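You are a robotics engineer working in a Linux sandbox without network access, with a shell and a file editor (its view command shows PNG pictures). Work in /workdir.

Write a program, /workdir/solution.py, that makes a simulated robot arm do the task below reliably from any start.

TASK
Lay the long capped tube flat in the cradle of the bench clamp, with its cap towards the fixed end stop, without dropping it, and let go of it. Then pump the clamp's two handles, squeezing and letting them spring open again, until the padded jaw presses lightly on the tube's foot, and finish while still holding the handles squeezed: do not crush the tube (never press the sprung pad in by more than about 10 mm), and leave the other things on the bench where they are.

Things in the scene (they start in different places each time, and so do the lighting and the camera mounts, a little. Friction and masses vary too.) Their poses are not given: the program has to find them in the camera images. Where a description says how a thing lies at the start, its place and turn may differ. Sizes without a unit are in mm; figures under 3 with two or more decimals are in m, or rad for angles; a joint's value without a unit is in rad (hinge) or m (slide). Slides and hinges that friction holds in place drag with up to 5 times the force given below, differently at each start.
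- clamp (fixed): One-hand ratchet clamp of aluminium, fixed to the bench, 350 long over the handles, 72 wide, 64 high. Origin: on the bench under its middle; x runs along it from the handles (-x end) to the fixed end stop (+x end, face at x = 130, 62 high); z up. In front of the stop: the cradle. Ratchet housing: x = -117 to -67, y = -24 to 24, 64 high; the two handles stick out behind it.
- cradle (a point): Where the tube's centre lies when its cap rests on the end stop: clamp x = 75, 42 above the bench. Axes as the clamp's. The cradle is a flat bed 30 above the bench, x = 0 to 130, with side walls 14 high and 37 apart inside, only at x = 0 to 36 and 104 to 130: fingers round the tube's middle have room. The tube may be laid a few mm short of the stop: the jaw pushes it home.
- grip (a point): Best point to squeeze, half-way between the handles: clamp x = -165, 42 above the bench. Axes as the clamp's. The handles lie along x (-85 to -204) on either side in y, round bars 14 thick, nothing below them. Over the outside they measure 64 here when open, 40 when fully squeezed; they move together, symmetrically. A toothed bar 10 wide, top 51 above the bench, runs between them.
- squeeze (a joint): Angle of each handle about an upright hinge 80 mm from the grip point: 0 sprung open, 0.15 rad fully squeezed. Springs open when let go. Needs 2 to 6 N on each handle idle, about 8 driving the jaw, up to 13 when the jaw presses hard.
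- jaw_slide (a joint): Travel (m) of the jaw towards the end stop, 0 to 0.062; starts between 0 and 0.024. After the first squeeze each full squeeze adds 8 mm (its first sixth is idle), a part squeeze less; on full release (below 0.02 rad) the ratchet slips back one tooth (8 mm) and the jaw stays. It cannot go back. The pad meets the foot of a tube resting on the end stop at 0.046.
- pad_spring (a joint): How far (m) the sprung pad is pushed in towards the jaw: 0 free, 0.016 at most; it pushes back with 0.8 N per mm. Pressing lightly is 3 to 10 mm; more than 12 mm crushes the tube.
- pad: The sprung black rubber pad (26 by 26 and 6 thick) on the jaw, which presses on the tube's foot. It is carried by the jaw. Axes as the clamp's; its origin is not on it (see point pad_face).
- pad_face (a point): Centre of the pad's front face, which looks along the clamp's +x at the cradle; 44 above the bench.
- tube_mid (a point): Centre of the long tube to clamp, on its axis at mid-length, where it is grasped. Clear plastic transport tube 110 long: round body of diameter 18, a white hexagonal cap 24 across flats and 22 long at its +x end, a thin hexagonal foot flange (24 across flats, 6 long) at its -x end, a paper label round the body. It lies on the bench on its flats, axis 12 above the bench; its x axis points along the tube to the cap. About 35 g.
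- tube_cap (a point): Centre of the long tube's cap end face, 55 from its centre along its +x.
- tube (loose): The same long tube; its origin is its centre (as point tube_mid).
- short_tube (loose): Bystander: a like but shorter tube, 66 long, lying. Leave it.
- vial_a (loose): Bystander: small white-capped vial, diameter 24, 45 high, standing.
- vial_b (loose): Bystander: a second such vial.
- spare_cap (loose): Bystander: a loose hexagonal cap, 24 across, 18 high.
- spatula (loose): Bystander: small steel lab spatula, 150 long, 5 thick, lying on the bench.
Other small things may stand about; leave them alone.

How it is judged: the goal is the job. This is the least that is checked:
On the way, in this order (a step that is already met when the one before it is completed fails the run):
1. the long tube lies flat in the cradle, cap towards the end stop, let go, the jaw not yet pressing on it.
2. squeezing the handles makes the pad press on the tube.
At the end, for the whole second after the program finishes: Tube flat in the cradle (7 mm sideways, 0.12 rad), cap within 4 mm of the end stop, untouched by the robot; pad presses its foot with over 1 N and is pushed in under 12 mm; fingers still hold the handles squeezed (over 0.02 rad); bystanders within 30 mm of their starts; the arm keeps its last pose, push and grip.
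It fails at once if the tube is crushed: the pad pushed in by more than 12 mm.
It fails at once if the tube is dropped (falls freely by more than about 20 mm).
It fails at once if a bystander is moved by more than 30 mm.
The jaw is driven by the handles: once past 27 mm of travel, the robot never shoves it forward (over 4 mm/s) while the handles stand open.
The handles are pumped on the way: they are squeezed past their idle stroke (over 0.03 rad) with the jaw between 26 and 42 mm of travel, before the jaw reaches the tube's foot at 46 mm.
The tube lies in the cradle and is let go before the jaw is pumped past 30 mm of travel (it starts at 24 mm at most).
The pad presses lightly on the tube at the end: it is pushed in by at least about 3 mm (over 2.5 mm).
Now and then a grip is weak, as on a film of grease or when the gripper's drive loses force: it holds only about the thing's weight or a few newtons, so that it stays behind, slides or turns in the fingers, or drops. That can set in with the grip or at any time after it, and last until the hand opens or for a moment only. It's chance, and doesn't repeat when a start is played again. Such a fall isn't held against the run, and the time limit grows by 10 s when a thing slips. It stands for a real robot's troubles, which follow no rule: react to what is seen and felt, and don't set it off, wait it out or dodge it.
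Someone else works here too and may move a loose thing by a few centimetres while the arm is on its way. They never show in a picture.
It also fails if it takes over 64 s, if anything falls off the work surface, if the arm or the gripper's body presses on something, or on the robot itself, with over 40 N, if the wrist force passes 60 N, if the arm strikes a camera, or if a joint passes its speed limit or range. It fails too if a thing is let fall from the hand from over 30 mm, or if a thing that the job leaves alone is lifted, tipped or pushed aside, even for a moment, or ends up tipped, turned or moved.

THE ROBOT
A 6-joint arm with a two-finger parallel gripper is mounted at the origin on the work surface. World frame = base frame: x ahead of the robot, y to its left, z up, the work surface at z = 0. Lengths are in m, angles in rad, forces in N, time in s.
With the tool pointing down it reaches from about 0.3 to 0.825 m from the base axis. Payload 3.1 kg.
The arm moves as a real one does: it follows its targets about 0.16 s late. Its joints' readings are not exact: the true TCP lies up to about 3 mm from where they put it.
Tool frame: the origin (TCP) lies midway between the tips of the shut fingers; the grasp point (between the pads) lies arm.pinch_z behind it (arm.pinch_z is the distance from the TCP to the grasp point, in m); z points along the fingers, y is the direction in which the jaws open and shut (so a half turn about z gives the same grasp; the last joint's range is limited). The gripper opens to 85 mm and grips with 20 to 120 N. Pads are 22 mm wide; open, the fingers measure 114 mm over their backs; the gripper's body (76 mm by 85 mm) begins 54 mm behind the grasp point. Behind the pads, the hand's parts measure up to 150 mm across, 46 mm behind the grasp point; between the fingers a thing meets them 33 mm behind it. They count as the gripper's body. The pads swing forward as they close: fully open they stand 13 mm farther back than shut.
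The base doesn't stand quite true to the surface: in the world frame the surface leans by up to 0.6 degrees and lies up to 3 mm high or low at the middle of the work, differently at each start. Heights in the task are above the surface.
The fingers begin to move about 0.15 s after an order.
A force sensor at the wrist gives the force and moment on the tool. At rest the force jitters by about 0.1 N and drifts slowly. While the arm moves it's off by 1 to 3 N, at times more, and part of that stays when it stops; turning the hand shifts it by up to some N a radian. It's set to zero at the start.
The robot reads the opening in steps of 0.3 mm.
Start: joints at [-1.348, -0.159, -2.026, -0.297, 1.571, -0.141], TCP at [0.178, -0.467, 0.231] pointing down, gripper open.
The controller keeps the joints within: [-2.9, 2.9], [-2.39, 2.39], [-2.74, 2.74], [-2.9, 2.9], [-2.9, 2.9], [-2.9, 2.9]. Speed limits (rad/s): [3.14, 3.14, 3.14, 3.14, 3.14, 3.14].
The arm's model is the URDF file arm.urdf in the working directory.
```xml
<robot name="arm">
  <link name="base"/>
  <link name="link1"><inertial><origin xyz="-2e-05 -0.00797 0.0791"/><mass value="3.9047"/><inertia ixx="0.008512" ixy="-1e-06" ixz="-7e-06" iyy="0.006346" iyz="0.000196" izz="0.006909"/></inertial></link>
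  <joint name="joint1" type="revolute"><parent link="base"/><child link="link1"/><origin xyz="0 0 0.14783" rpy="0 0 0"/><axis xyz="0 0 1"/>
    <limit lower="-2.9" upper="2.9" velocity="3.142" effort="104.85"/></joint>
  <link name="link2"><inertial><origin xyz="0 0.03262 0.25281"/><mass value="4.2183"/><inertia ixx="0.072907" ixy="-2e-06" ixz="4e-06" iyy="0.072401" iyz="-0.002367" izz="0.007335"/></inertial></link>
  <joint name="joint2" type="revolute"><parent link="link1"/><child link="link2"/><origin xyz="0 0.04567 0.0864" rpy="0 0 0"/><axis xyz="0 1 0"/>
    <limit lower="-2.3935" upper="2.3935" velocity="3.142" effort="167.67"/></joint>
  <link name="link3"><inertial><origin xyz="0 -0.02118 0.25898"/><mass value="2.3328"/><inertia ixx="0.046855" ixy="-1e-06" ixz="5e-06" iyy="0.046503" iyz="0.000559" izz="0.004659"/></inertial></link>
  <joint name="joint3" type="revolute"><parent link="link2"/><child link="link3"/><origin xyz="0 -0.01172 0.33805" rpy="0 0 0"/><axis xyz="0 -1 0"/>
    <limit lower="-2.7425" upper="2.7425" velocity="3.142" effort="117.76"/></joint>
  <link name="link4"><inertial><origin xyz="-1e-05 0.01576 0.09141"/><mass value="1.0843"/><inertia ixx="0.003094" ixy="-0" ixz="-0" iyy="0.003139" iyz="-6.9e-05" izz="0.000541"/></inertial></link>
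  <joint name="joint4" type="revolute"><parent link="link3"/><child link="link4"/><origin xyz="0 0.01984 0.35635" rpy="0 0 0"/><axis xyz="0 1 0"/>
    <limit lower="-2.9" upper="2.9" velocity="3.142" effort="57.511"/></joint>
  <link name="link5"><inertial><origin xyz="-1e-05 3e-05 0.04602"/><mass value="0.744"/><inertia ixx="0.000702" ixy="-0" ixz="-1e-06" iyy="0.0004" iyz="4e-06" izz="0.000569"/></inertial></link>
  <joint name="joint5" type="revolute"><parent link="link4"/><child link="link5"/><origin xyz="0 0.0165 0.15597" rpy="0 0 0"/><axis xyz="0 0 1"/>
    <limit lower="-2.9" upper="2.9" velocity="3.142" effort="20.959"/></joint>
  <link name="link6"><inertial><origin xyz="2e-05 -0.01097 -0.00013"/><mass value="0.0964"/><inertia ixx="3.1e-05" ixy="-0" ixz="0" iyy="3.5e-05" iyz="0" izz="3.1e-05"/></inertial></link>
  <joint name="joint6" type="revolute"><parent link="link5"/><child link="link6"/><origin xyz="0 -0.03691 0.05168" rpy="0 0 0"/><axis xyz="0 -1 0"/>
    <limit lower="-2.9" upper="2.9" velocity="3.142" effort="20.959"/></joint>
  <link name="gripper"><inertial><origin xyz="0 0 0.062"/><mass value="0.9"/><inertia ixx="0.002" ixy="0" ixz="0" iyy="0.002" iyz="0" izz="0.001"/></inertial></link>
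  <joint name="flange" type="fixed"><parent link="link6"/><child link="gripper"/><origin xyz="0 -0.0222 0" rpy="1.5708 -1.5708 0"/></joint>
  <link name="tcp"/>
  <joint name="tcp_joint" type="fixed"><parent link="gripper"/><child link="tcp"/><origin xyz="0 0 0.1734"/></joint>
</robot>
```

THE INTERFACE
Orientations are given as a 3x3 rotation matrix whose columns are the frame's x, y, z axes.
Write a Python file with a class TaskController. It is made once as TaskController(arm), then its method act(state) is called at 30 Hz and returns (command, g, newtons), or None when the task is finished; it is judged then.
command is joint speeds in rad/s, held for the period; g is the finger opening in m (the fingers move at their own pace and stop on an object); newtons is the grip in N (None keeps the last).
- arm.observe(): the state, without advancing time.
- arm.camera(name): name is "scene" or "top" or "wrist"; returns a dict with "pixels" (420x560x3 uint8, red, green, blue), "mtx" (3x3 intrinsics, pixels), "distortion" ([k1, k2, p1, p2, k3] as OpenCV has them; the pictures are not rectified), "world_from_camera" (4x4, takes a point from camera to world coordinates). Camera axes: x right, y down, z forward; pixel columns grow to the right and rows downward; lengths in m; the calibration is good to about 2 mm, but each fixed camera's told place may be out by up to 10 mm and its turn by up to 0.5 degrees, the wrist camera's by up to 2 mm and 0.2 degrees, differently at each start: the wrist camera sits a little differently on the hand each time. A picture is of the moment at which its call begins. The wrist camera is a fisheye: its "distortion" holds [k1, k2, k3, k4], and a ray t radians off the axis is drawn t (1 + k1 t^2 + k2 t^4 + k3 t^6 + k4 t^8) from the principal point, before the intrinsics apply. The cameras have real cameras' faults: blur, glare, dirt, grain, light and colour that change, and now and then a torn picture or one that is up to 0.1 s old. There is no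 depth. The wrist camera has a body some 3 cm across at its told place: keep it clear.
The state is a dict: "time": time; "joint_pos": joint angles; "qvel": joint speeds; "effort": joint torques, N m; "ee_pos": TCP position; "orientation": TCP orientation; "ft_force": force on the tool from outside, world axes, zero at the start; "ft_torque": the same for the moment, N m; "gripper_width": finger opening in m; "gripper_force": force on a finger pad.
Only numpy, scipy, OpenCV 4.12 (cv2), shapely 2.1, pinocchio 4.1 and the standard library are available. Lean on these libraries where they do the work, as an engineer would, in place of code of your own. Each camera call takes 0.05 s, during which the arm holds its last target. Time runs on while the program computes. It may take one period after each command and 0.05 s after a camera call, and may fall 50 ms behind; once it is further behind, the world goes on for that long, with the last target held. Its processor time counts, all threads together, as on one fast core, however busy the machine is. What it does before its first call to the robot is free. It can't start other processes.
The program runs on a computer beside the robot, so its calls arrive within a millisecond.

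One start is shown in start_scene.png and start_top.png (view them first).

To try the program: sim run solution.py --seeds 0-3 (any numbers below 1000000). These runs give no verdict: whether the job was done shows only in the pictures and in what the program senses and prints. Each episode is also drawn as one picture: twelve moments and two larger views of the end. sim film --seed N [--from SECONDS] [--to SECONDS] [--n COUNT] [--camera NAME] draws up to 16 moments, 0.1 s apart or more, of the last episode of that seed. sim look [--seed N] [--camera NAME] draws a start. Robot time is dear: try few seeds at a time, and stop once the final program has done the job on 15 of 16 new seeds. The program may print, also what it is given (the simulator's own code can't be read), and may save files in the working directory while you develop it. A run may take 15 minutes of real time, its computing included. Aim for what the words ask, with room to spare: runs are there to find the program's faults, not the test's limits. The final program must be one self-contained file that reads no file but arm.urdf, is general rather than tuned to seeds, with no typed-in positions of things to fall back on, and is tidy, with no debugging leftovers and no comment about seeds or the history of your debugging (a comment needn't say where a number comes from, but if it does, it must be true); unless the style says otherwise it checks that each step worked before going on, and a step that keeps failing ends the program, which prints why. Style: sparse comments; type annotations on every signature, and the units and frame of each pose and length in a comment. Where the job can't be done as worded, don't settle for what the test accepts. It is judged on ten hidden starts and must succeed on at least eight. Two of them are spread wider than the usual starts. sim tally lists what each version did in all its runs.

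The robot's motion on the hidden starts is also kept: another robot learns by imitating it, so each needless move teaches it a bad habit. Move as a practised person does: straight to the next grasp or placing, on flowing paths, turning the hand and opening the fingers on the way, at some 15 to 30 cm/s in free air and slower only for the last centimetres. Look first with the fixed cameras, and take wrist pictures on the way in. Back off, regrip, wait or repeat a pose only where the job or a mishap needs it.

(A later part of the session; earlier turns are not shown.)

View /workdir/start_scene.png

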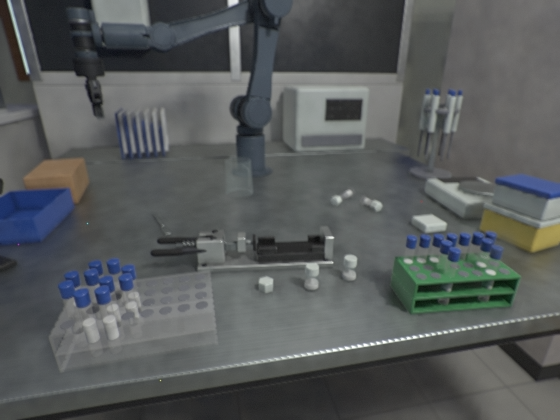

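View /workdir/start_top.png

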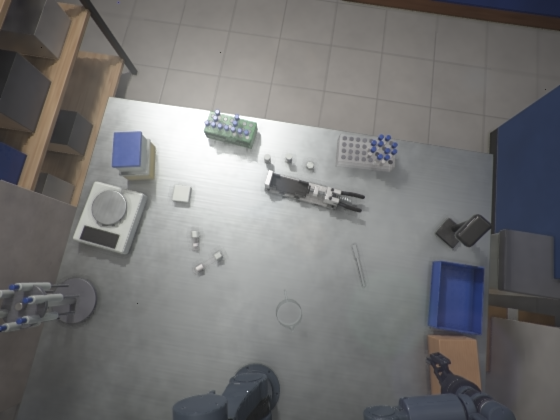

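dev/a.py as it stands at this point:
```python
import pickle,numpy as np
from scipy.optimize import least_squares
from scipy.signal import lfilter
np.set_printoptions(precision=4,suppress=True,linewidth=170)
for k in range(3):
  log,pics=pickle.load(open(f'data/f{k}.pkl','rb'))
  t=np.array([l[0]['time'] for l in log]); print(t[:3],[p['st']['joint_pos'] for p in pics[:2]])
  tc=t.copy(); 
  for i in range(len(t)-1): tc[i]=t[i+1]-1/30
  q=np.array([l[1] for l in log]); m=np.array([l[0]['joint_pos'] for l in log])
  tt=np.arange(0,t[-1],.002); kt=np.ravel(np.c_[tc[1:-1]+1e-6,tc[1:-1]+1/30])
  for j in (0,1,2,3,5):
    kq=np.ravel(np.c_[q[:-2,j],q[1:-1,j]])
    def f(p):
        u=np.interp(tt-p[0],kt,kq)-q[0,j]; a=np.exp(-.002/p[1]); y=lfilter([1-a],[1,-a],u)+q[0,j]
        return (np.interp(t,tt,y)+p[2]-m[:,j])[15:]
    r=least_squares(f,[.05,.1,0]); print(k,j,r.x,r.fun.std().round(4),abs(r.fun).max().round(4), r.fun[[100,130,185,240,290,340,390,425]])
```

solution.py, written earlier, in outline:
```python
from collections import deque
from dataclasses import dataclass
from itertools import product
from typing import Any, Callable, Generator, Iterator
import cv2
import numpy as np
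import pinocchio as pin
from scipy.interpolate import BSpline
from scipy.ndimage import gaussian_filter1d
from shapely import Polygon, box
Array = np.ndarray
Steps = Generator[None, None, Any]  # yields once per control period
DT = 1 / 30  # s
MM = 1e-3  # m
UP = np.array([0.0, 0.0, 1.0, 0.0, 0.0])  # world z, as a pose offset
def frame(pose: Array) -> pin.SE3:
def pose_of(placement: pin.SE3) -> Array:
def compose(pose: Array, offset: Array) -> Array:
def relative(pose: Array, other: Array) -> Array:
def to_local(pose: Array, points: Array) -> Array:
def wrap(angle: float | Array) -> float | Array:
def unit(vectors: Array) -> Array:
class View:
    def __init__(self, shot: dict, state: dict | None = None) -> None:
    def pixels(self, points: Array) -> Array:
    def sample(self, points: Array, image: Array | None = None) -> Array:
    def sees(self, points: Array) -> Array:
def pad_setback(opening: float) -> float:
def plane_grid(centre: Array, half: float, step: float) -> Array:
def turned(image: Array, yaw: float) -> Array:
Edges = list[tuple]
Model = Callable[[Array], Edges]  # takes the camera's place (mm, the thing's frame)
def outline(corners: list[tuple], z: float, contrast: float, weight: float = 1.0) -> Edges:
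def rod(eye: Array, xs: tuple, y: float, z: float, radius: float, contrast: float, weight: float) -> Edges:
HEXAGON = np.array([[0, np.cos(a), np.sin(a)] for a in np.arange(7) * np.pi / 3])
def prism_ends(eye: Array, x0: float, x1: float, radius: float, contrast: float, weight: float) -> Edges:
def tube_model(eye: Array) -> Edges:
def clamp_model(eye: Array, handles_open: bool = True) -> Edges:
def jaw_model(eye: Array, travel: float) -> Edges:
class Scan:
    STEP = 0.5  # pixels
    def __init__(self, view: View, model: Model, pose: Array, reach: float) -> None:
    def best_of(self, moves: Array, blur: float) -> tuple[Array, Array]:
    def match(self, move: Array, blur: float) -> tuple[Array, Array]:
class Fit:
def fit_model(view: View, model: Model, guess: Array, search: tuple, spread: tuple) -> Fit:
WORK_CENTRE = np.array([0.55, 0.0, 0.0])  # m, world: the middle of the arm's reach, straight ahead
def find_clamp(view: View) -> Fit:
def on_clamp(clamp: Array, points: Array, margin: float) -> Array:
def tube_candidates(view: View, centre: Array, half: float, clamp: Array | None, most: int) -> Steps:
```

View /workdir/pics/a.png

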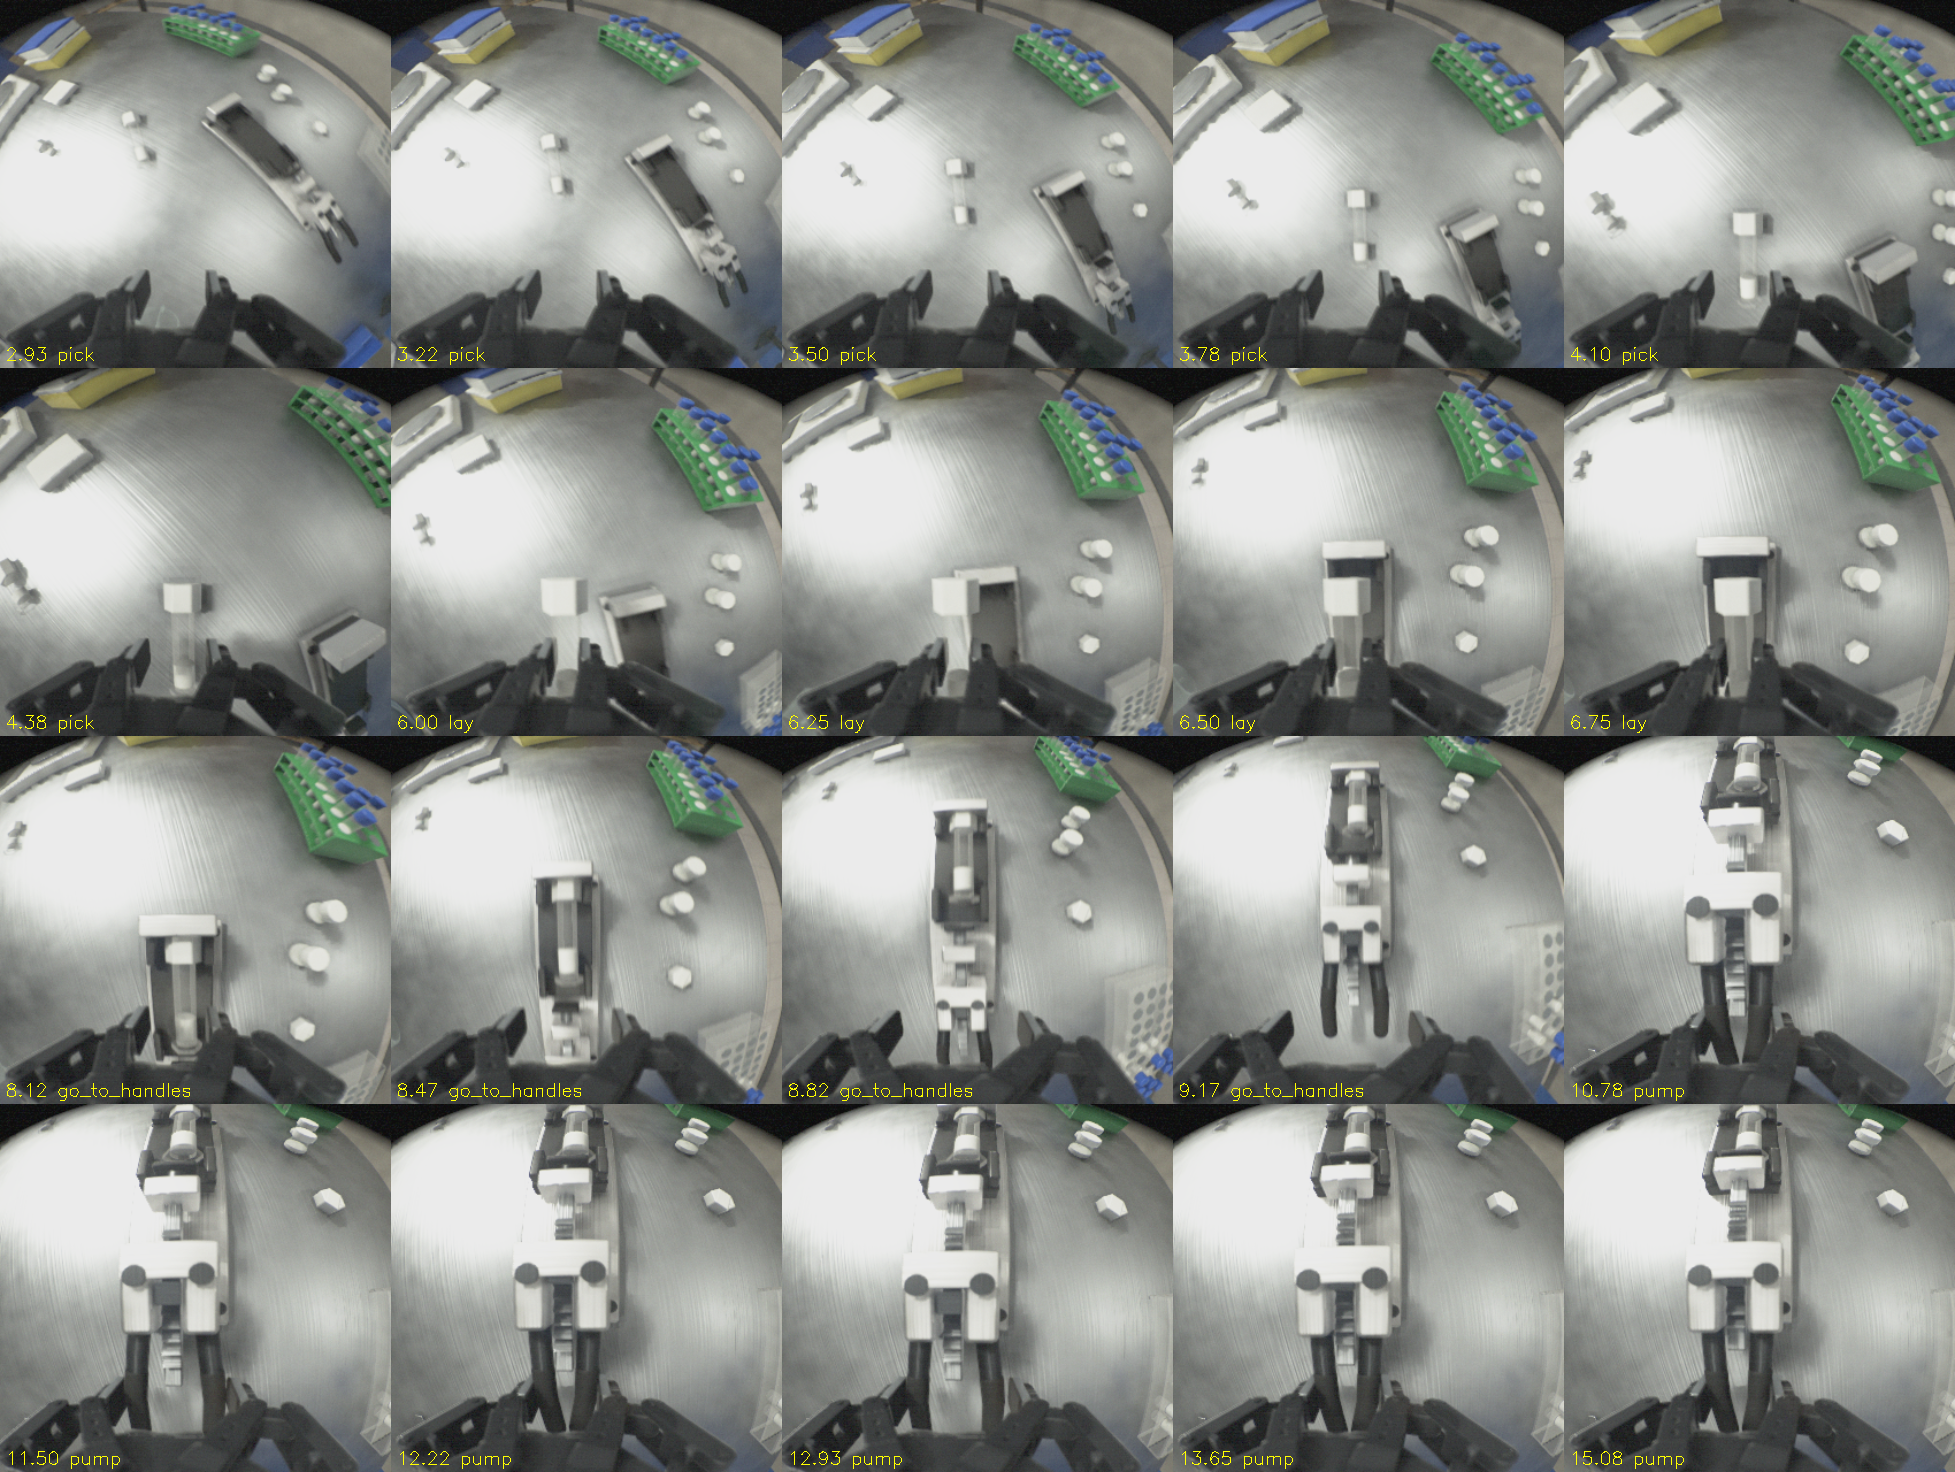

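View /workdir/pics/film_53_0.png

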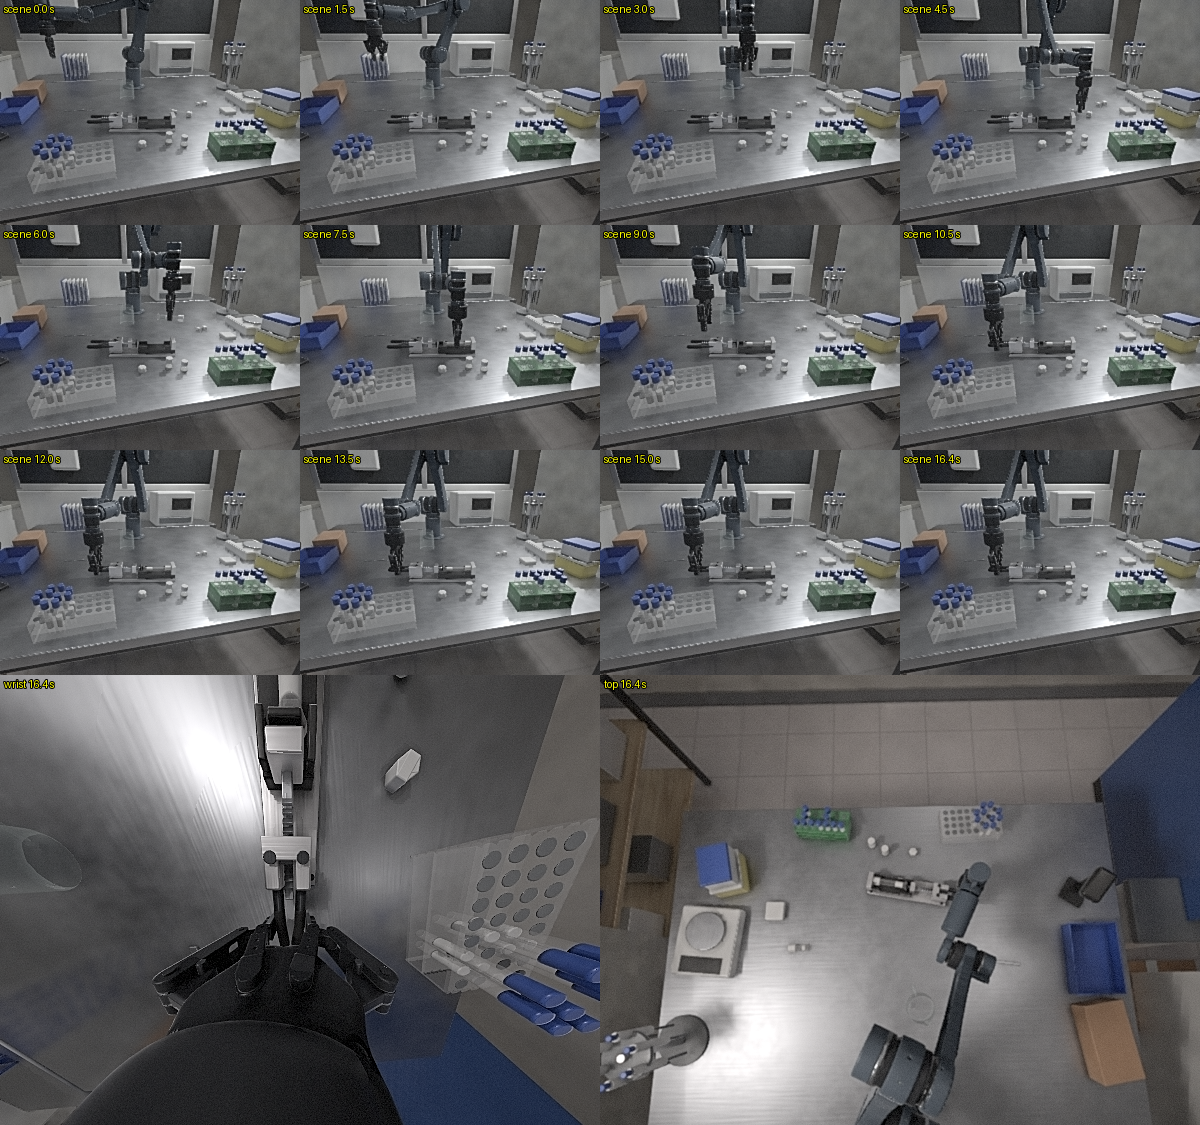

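```bash
cd /workdir; cat > dev/a.py <<'E'
import sys,pickle;sys.path.insert(0,'.')
from solution import *
np.set_printoptions(precision=1,suppress=True,linewidth=190)
log,pics=pickle.load(open('data/r0.pkl','rb'))
r=Robot(log[0][0]); q=r.joints; lag=q.copy(); H=[]
for i,(st,p,o,tag,tr) in enumerate(log):
    q=r.solve(p,q); H.append((st['time'],q))
    t,Q=zip(*H); d=np.array([np.interp(st['time']-.08,t,c) for c in np.transpose(Q)]); lag+=(d-lag)*(1-np.exp(-(t[-1]-t[max(-2,-len(t))])/.095))
    if i%4==0 and st['time']<14: print('%.2f'%st['time'],tag[:4],'v',st['qvel'][:4]*10,'err',(st['joint_pos']-lag)[:5]*1e3,'trim',tr[:5]*1e3,'eff',st['effort'][:3])
E
python3 dev/a.py
```

```text
0.00 surv v [ 0. -0. -0. -0.] err [0. 0. 0. 0. 0.] trim [0. 0. 0. 0. 0.] eff [ -0.  -23.4  18.2]
0.63 pick v [ 0.1 -0.5 -0.  -0. ] err [-5.7  3.5  4.4  0.5  3.3] trim [ 1.4 -0.7 -0.8 -0.3 -1.4] eff [  4.4 -25.5  14.7]
0.77 pick v [ 1.9 -2.  -1.7 -0. ] err [-11.    4.2  10.1  -3.2  -6.9] trim [ 4.1 -1.6 -3.2  0.2 -1. ] eff [  6.8 -24.4  10.7]
0.90 pick v [ 3.1 -3.6 -2.9 -0. ] err [-9.4  6.2 10.3 -9.9 -7.1] trim [ 5.9 -2.5 -5.3  2.6  1.3] eff [  4.9 -23.5  11.2]
1.03 pick v [ 4.  -4.2 -3.2  1.1] err [-8.3  5.5  8.7 -9.5 -6.5] trim [ 7.1 -3.2 -6.7  5.6  3.5] eff [  4.3 -20.6  11.5]
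1.17 pick v [ 4.4 -4.1 -3.   1.3] err [-7.4  3.6  6.3 -7.1 -5.9] trim [ 7.9 -3.7 -7.9  8.   5.6] eff [  4.1 -18.4  11.6]
1.30 pick v [ 4.8 -3.7 -2.6  1.3] err [-7.   1.8  4.1 -4.7 -5.5] trim [ 8.6 -4.  -8.8  9.5  7.4] eff [  4.1 -16.8  11.7]
1.43 pick v [ 5.2 -3.3 -2.2  1.2] err [-6.9  0.1  2.2 -2.8 -3.3] trim [ 9.2 -4.1 -9.4 10.5  8.8] eff [  4.1 -15.3  11.8]
1.57 pick v [ 5.5 -2.7 -1.7  1. ] err [-7.  -1.5  0.7 -1.3 -1.8] trim [ 9.8 -3.9 -9.7 11.1  9.6] eff [  4.1 -14.1  11.8]
1.70 pick v [ 5.9 -2.  -1.3  0.7] err [-7.1 -3.  -0.6 -0.  -0.9] trim [10.3 -3.4 -9.6 11.2 10. ] eff [  4.1 -13.1  11.9]
1.83 pick v [ 6.1 -1.2 -0.8  0.3] err [-7.1 -4.4 -1.4  1.  -0.3] trim [10.8 -2.4 -9.3 11.  10.1] eff [  4.1 -12.4  11.9]
1.97 pick v [ 6.3 -0.3 -0.4 -0. ] err [-7.  -5.3 -2.   1.9 -0.1] trim [11.2 -0.8 -8.7 10.5 10.2] eff [  4.1 -12.   11.9]
2.10 pick v [ 6.5  0.  -0.  -0. ] err [-6.9 -7.8 -2.6  7.  -0. ] trim [11.6  1.3 -7.9  9.  10.2] eff [ 4.1  1.9 12.3]
2.23 pick v [ 6.6  1.4  0.  -1.1] err [ -6.4 -10.7  -5.2   8.6   0. ] trim [12.   4.3 -6.7  6.3 10.2] eff [ 4.   1.6 20. ]
2.37 pick v [ 6.5  2.4  0.7 -1.6] err [ -6.   -9.8 -11.7   7.9   0. ] trim [12.3  6.7 -3.6  4.1 10.2] eff [ 4.   0.2 29.5]
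2.50 pick v [ 6.4  3.1  1.5 -2. ] err [ -5.3  -9.1 -10.2   5.9   0. ] trim [12.7  8.3 -0.5  2.6 10.2] eff [ 4.   0.2 27.9]
2.63 pick v [ 6.2  3.8  1.9 -2.2] err [-4.5 -8.6 -8.1  4.6 -0. ] trim [13.   9.5  1.8  1.4 10.1] eff [ 4.  -0.7 27.8]
2.77 pick v [ 5.9  4.5  2.3 -2.4] err [-3.6 -8.4 -6.4  3.8 -0. ] trim [13.2 10.5  3.3  0.6 10.1] eff [ 4.  -1.8 27.6]
2.90 pick v [ 5.6  5.   2.7 -2.5] err [-2.7 -8.4 -5.5  3.   0. ] trim [13.5 11.3  4.4 -0.1 10.1] eff [ 4.  -3.  27.4]
3.08 pick v [ 4.6  4.1  2.4 -2. ] err [ -0.  -15.7  -9.1   5.9   1. ] trim [13.8 12.9  6.3 -1.4  9.9] eff [ 3.9 -4.  27.3]
3.22 pick v [ 4.   4.5  2.3 -2.3] err [ 6.7 -6.9 -2.7  1.9  6.1] trim [13.1 13.9  7.3 -2.1  8.3] eff [ 4.3 -6.4 26.6]
3.40 pick v [ 2.9  4.   1.9 -2.3] err [ 4.1 -9.  -2.2  3.3  6.4] trim [12.5 15.5  8.2 -3.2  6.1] eff [ 4.4 -5.7 26.3]
3.58 pick v [ 3.1  4.6  1.6 -2.4] err [  0.4 -17.3  -3.5  10.8   6.2] trim [12.  16.4  8.5 -4.   4.1] eff [  3.6 -13.   26.1]
3.72 pick v [ 2.4  6.   1.7 -4.5] err [  7.9 -11.2   1.7   6.4   5.4] trim [10.8 17.7  8.8 -5.3  2.1] eff [ 4.3 -8.1 23.6]
3.90 pick v [ 1.1  4.8  0.2 -4.8] err [ 10.6 -15.4   7.3  21.7   3.2] trim [ 8.3 18.6  7.  -6.5  0.7] eff [  3.6 -14.2  25.9]
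4.03 pick v [ 0.4  6.1 -0.1 -6.9] err [12.1 -6.  13.9 10.5  2.1] trim [ 4.6 19.3  3.4 -7.4 -0.1] eff [  3.4 -13.6   8.2]
4.22 pick v [-0.   3.4 -0.7 -4.3] err [ 9.2 -3.  11.8 11.   0.8] trim [ 1.1 19.7 -0.9 -8.2 -0.5] eff [  1.9 -17.5   9.9]
4.35 pick v [ 0.   3.3 -0.8 -3.6] err [ 9.1  4.   8.5 -0.3  0.4] trim [-1.9 19.4 -4.1 -8.5 -0.7] eff [ -3.8 -15.8   7.8]
4.53 pick v [-0.4  1.9 -0.2 -2.4] err [ 6.7  6.   4.  -3.8 -1. ] trim [-4.6 18.3 -5.7 -8.2 -0.6] eff [ -4.5 -15.3   6.9]
4.67 pick v [-0.5  1.8 -0.2 -1.9] err [ 0.7 10.9  2.  -9.2 -2.1] trim [-5.6 16.  -6.7 -6.3 -0. ] eff [ -4.  -16.1   6.7]
4.80 pick v [-0.2  0.7 -0.1 -0.7] err [ -3.8  14.4   0.2 -11.5  -2.5] trim [-4.8 12.3 -6.9 -3.3  0.8] eff [ -3.8 -17.6   7.1]
4.93 pick v [ 0.2 -0.1  0.3  0.4] err [ -3.7  11.3   0.4 -13.2  -0.7] trim [-3.5  8.  -7.1  0.9  1.2] eff [ -4.7 -17.7   5.9]
5.07 lay v [ 0.2  0.  -0.1 -0.2] err [ -3.5  10.1   1.4 -13.    1.3] trim [-2.3  4.6 -7.5  5.2  0.8] eff [ -2.8 -27.2   5.4]
5.20 lay v [-0.2 -1.  -0.2  2.2] err [ -5.1  14.9   0.  -13.6  -1. ] trim [-1.   0.6 -7.7  9.3  0.8] eff [ -1.  -39.2   5.4]
5.33 lay v [ 0.  -4.1 -0.   4.1] err [ -6.3  17.6  -3.4 -12.2  -1.6] trim [ 1.1 -2.3 -7.  11.   1.3] eff [  2.1 -39.3  12.7]
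5.47 lay v [ 0.  -5.8  1.1  7. ] err [ -4.   18.  -12.1 -15.5  -1.7] trim [ 2.8 -3.8 -4.2 12.   1.8] eff [ -1.1 -39.1  24.6]
5.60 lay v [-1.1 -4.5  2.6  6.5] err [  6.    9.8 -11.9 -14.2  -1.4] trim [ 2.2 -4.9 -1.4 12.8  2.4] eff [ -8.1 -30.7  22.6]
5.73 lay v [-2.7 -1.5  3.3  4.6] err [  9.9   0.9 -11.   -8.6  -1.4] trim [ 0.4 -5.5  0.4 13.6  2.9] eff [ -6.7 -30.8  24. ]
5.87 lay v [-3.7  0.1  3.7  3. ] err [  9.8  -6.8 -11.1  -3.3  -1.4] trim [-1.1 -4.4  1.9 14.4  3.3] eff [ -4.6 -14.1  26.8]
6.00 lay v [-3.8  2.4  4.   1.8] err [  7.7 -13.5  -8.8  -1.1  -1.2] trim [-2.2 -1.4  3.  14.8  3.8] eff [ -4.4 -13.4  24.6]
6.18 lay v [-3.1  2.9  3.6  0.7] err [ -0.1 -16.  -12.4   0.6  -0.8] trim [-2.9  2.2  5.2 14.9  4.1] eff [ -3.9 -14.7  25.7]
6.37 lay v [-1.9  2.8  2.5 -0. ] err [ -4.7 -16.   -8.4   7.2  -3.9] trim [-2.3  4.6  6.7 13.6  4.4] eff [ -0.7 -18.   25.5]
6.50 lay v [-1.2  3.1  1.1 -2. ] err [-8.8 -8.1  0.9 13.7 -3.5] trim [-0.3  6.5  7.2 10.2  5.5] eff [ -3.1 -18.   24.4]
6.68 lay v [ 0.2  2.6  0.  -3.3] err [-9.4 -6.  10.3 15.9 -3.6] trim [3.1 8.1 4.4 6.6 7.3] eff [  4.2 -17.2  22.5]
6.87 lay v [ 0.5  1.6 -0.4 -2.1] err [-6.7 -0.9 15.7 10.  -0.4] trim [ 5.7  8.5 -0.2  4.4  8. ] eff [  4.3 -20.1   9.4]
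7.00 lay v [ 0.6  1.5 -0.7 -1.8] err [-0.9  3.6 10.8  2.7  2.4] trim [ 6.7  8.  -4.4  3.3  7.5] eff [  3.8 -20.    9.2]
7.18 lay v [ 0.5  0.8 -0.3 -1.2] err [ 5.9  4.6  4.7 -0.4  3.5] trim [ 5.4  6.7 -6.3  2.9  6.4] eff [  3.7 -19.5   8.7]
7.32 lay v [-0.2  1.  -0.3 -1.2] err [ 6.7  4.1  2.3 -2.2  3.7] trim [ 3.   5.3 -7.3  3.4  5.3] eff [  3.2 -19.    8. ]
7.45 lay v [ 0.   0.7  0.4 -0.9] err [ 4.7  3.2  0.8 -3.6  3.6] trim [ 1.3  4.2 -7.6  4.1  4.1] eff [  0.2 -16.    7.3]
7.58 lay v [ 0.   0.4  0.2 -0.3] err [ 4.4  2.8  0.9 -5.   3.5] trim [-0.2  3.2 -7.8  5.7  2.9] eff [ -2.3 -16.6   6.6]
7.72 go_t v [ 0.   0.  -0.2  0. ] err [ 4.2  3.6 -0.8 -5.1  3.1] trim [-1.5  2.2 -7.8  7.4  1.8] eff [ -4.3 -21.1   8.7]
7.85 go_t v [-0.1 -1.1 -0.4  2.4] err [ 4.  12.  -3.1 -8.6  1.6] trim [-3.  -0.4 -7.2  9.8  1.2] eff [ -4.3 -44.2  12.6]
7.98 go_t v [-0.3 -3.5  0.4  4. ] err [ 2.1 15.2 -9.5 -9.   0.1] trim [-3.9 -3.3 -4.9 11.   1. ] eff [ -4.3 -44.5  25.3]
8.12 go_t v [-1.1 -3.5  0.7  3.5] err [ 3.8  9.7 -7.2 -7.3  6.6] trim [-4.9 -4.9 -2.  12.   0.4] eff [ -5.7 -38.7  22.6]
8.30 go_t v [-2.4 -1.8  0.   1.4] err [ 8.9  4.9  1.8 -0.3  2.7] trim [-7.1 -6.5 -2.  12.7 -0.8] eff [ -8.6 -41.5  20.5]
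8.43 go_t v [-4.1 -1.6 -0.7  0.4] err [ 4.6 -1.  11.4  2.4  0.3] trim [-8.  -6.8 -4.7 12.1 -1.1] eff [ -4.9 -36.7   8.1]
8.62 go_t v [-4.  -0.5 -0.7 -0. ] err [-1.4 -3.1  9.3  4.  -0.5] trim [-8.3 -6.  -7.9 10.9 -1. ] eff [ -3.9 -39.2   9.6]
8.75 go_t v [-3.4  0.  -0.4 -0. ] err [-4.3 -4.2  5.3  5.4 -4.5] trim [ -7.6  -4.7 -10.1   9.3   0.1] eff [ -4.4 -38.8   9.7]
8.93 go_t v [-3.6  0.1  0.1 -0.6] err [  5.9 -13.5   0.3  10.7  -3.9] trim [ -7.9  -1.8 -10.8   6.4   1.5] eff [ -3.8 -16.6  10.3]
9.07 go_t v [-3.3  1.8 -0.  -1.5] err [ -1.5 -14.2  -2.1   8.7  -3.8] trim [ -7.9   2.4 -10.5   3.8   2.8] eff [ -4.3 -16.3  15.3]
9.25 go_t v [-1.2  2.8 -0.2 -2.5] err [-15.4 -15.1   2.1  15.3  -6.1] trim [ -6.1   5.1 -10.1   1.7   4.2] eff [  2.5 -20.8   9.4]
9.38 go_t v [-0.1  3.  -0.7 -3.3] err [-9.5 -7.6  1.9  7.5 -2.9] trim [ -2.2   7.1 -10.8  -0.    5.5] eff [ -4.3 -17.9   8.4]
9.52 go_t v [ 0.   2.6 -0.5 -3. ] err [-6.4 -1.1 -0.2  2.4 -1.7] trim [  0.3   7.6 -10.9  -0.7   6.2] eff [ -1.4 -19.9   9. ]
9.65 go_t v [-0.   1.7 -0.4 -1.7] err [-5.5  3.7 -2.2 -2.7  0.7] trim [  2.2   7.2 -10.5  -0.5   6.3] eff [  4.1 -21.8   9.2]
9.78 go_t v [ 0.3  0.3  0.  -0.5] err [-3.9  6.6 -3.  -6.9  2. ] trim [ 3.8  5.3 -9.5  1.2  5.8] eff [  4.3 -20.3   8.4]
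9.92 go_t v [ 0.3 -0.   0.  -0. ] err [-0.   5.4 -2.6 -6.7  2.3] trim [ 4.2  3.4 -8.6  3.6  5. ] eff [  3.8 -21.1   8.8]
10.05 go_t v [ 0.2 -0.   0.  -0. ] err [ 2.7  4.9 -2.5 -6.1  2.3] trim [ 3.7  1.7 -7.8  5.6  4.2] eff [  3.8 -25.8  10.1]
10.18 pump v [ 0.1 -0.   0.  -0. ] err [ 4.3  4.8 -2.5 -6.   2.4] trim [ 3.7  1.7 -7.8  5.6  4.2] eff [  3.4 -30.8  11.9]
10.32 pump v [-0.  0. -0.  0.] err [ 4.7  4.7 -2.5 -6.   2.4] trim [ 3.7  1.7 -7.8  5.6  4.2] eff [  2.  -34.6  13.2]
10.45 pump v [-0.3 -0.  -0.  -0. ] err [ 2.8  2.7 -2.8 -3.3  1.4] trim [ 3.7  1.7 -7.8  5.6  4.2] eff [  1.4 -33.1  13.8]
10.58 pump v [0.  0.  0.  0.1] err [ 1.6  1.8 -2.9 -3.2  1.5] trim [ 3.7  1.7 -7.8  5.6  4.2] eff [  1.4 -32.6  13.8]
10.72 pump v [ 0.  0. -0. -0.] err [ 1.5  1.8 -2.9 -3.2  1.6] trim [ 3.7  1.7 -7.8  5.6  4.2] eff [  1.4 -32.6  13.8]
10.90 pump v [-0.  0. -0. -0.] err [ 1.5  1.8 -2.9 -3.2  1.7] trim [ 3.7  1.7 -7.8  5.6  4.2] eff [  1.4 -32.6  13.8]
11.03 pump v [-0.  -0.1 -0.7  0.2] err [ 1.4  3.7 -2.6 -3.4  3.2] trim [ 3.7  1.7 -7.8  5.6  4.2] eff [  1.4 -32.6  13.8]
11.17 pump v [0.  0.3 0.  0. ] err [ 1.9  3.5 -2.9 -3.4  2.9] trim [ 3.7  1.7 -7.8  5.6  4.2] eff [  1.4 -34.1  14.8]
11.30 pump v [-0.   0.1 -0.1  0.6] err [ 2.   3.5 -2.7 -3.2  3. ] trim [ 3.7  1.7 -7.8  5.6  4.2] eff [  1.4 -36.2  16.1]
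11.43 pump v [-0.   0.1 -0.1  0. ] err [ 2.   3.4 -2.7 -2.3  2.9] trim [ 3.7  1.7 -7.8  5.6  4.2] eff [  1.4 -38.3  17.3]
11.62 pump v [-0.  -0.1  0.1 -0.1] err [ 1.9  3.2 -2.5 -2.4  2.9] trim [ 3.7  1.7 -7.8  5.6  4.2] eff [  1.4 -41.2  19.2]
11.75 pump v [ 0.  -0.4 -0.   0. ] err [ 2.   3.  -2.6 -2.4  2.1] trim [ 3.7  1.7 -7.8  5.6  4.2] eff [  1.4 -41.8  20.4]
11.88 pump v [-0.  -0.3  0.   0. ] err [ 0.9 -1.9 -2.7 -0.9 -0.1] trim [ 3.7  1.7 -7.8  5.6  4.2] eff [  1.4 -31.5  20.7]
12.02 pump v [ 0. -0. -0. -0.] err [ 0.8 -2.5 -2.9 -0.7 -0.6] trim [ 3.7  1.7 -7.8  5.6  4.2] eff [  1.4 -32.8  20.7]
12.15 pump v [0. 0. 0. 0.] err [ 0.8 -2.5 -2.9 -0.7 -0.6] trim [ 3.7  1.7 -7.8  5.6  4.2] eff [  1.4 -32.8  20.7]
12.33 pump v [ 0. -0.  0.  0.] err [ 0.8 -2.5 -3.  -0.7 -0.6] trim [ 3.7  1.7 -7.8  5.6  4.2] eff [  1.4 -32.8  20.7]
12.47 pump v [ 0.3 -0.1 -0.6  0.2] err [ 1.2 -0.7 -2.6 -1.   1.9] trim [ 3.7  1.7 -7.8  5.6  4.2] eff [  1.4 -32.9  20.7]
12.60 pump v [ 0.3  0.2 -0.1  0. ] err [ 5.3 -1.  -2.6 -0.9  1.8] trim [ 3.7  1.7 -7.8  5.6  4.2] eff [  1.4 -32.9  21.2]
12.73 pump v [ 0.2  0.1 -0.1  0.1] err [ 8.2 -0.9 -2.5 -1.1  1.9] trim [ 3.7  1.7 -7.8  5.6  4.2] eff [  1.4 -32.9  22.3]
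12.87 pump v [ 0.1  0.  -0.1  0. ] err [ 9.9 -1.1 -2.1 -1.1  1.8] trim [ 3.7  1.7 -7.8  5.6  4.2] eff [  1.4 -32.9  22.6]
13.05 pump v [-0.  -0.   0.1 -0. ] err [10.4 -1.3 -1.9 -1.2  1.8] trim [ 3.7  1.7 -7.8  5.6  4.2] eff [  1.4 -32.9  23.7]
13.18 pump v [-0.2  0.   0.2 -0. ] err [10.  -1.8 -1.9 -0.6  0.4] trim [ 3.7  1.7 -7.8  5.6  4.2] eff [  1.4 -32.9  23.2]
13.32 pump v [ 0.1 -0.3  0.  -0. ] err [ 6.2 -2.6 -2.6  2.3  0.7] trim [ 3.7  1.7 -7.8  5.6  4.2] eff [  1.4 -32.8  23.2]
13.45 pump v [-0.1  0.  -0.  -0. ] err [ 6.1 -2.8 -2.5  2.4  0.1] trim [ 3.7  1.7 -7.8  5.6  4.2] eff [  1.4 -32.2  23.2]
13.58 pump v [-0.  0.  0.  0.] err [ 6.1 -2.8 -2.5  2.4  0. ] trim [ 3.7  1.7 -7.8  5.6  4.2] eff [  1.4 -32.2  23.2]
13.77 pump v [ 0.  0.  0. -0.] err [ 6.1 -2.8 -2.5  2.4  0.1] trim [ 3.7  1.7 -7.8  5.6  4.2] eff [  1.4 -32.2  23.2]
13.90 pump v [-0.1 -0.2 -0.3  0.4] err [ 5.9 -0.9 -1.2  1.5  1.5] trim [ 3.7  1.7 -7.8  5.6  4.2] eff [  1.4 -32.2  22.2]
```

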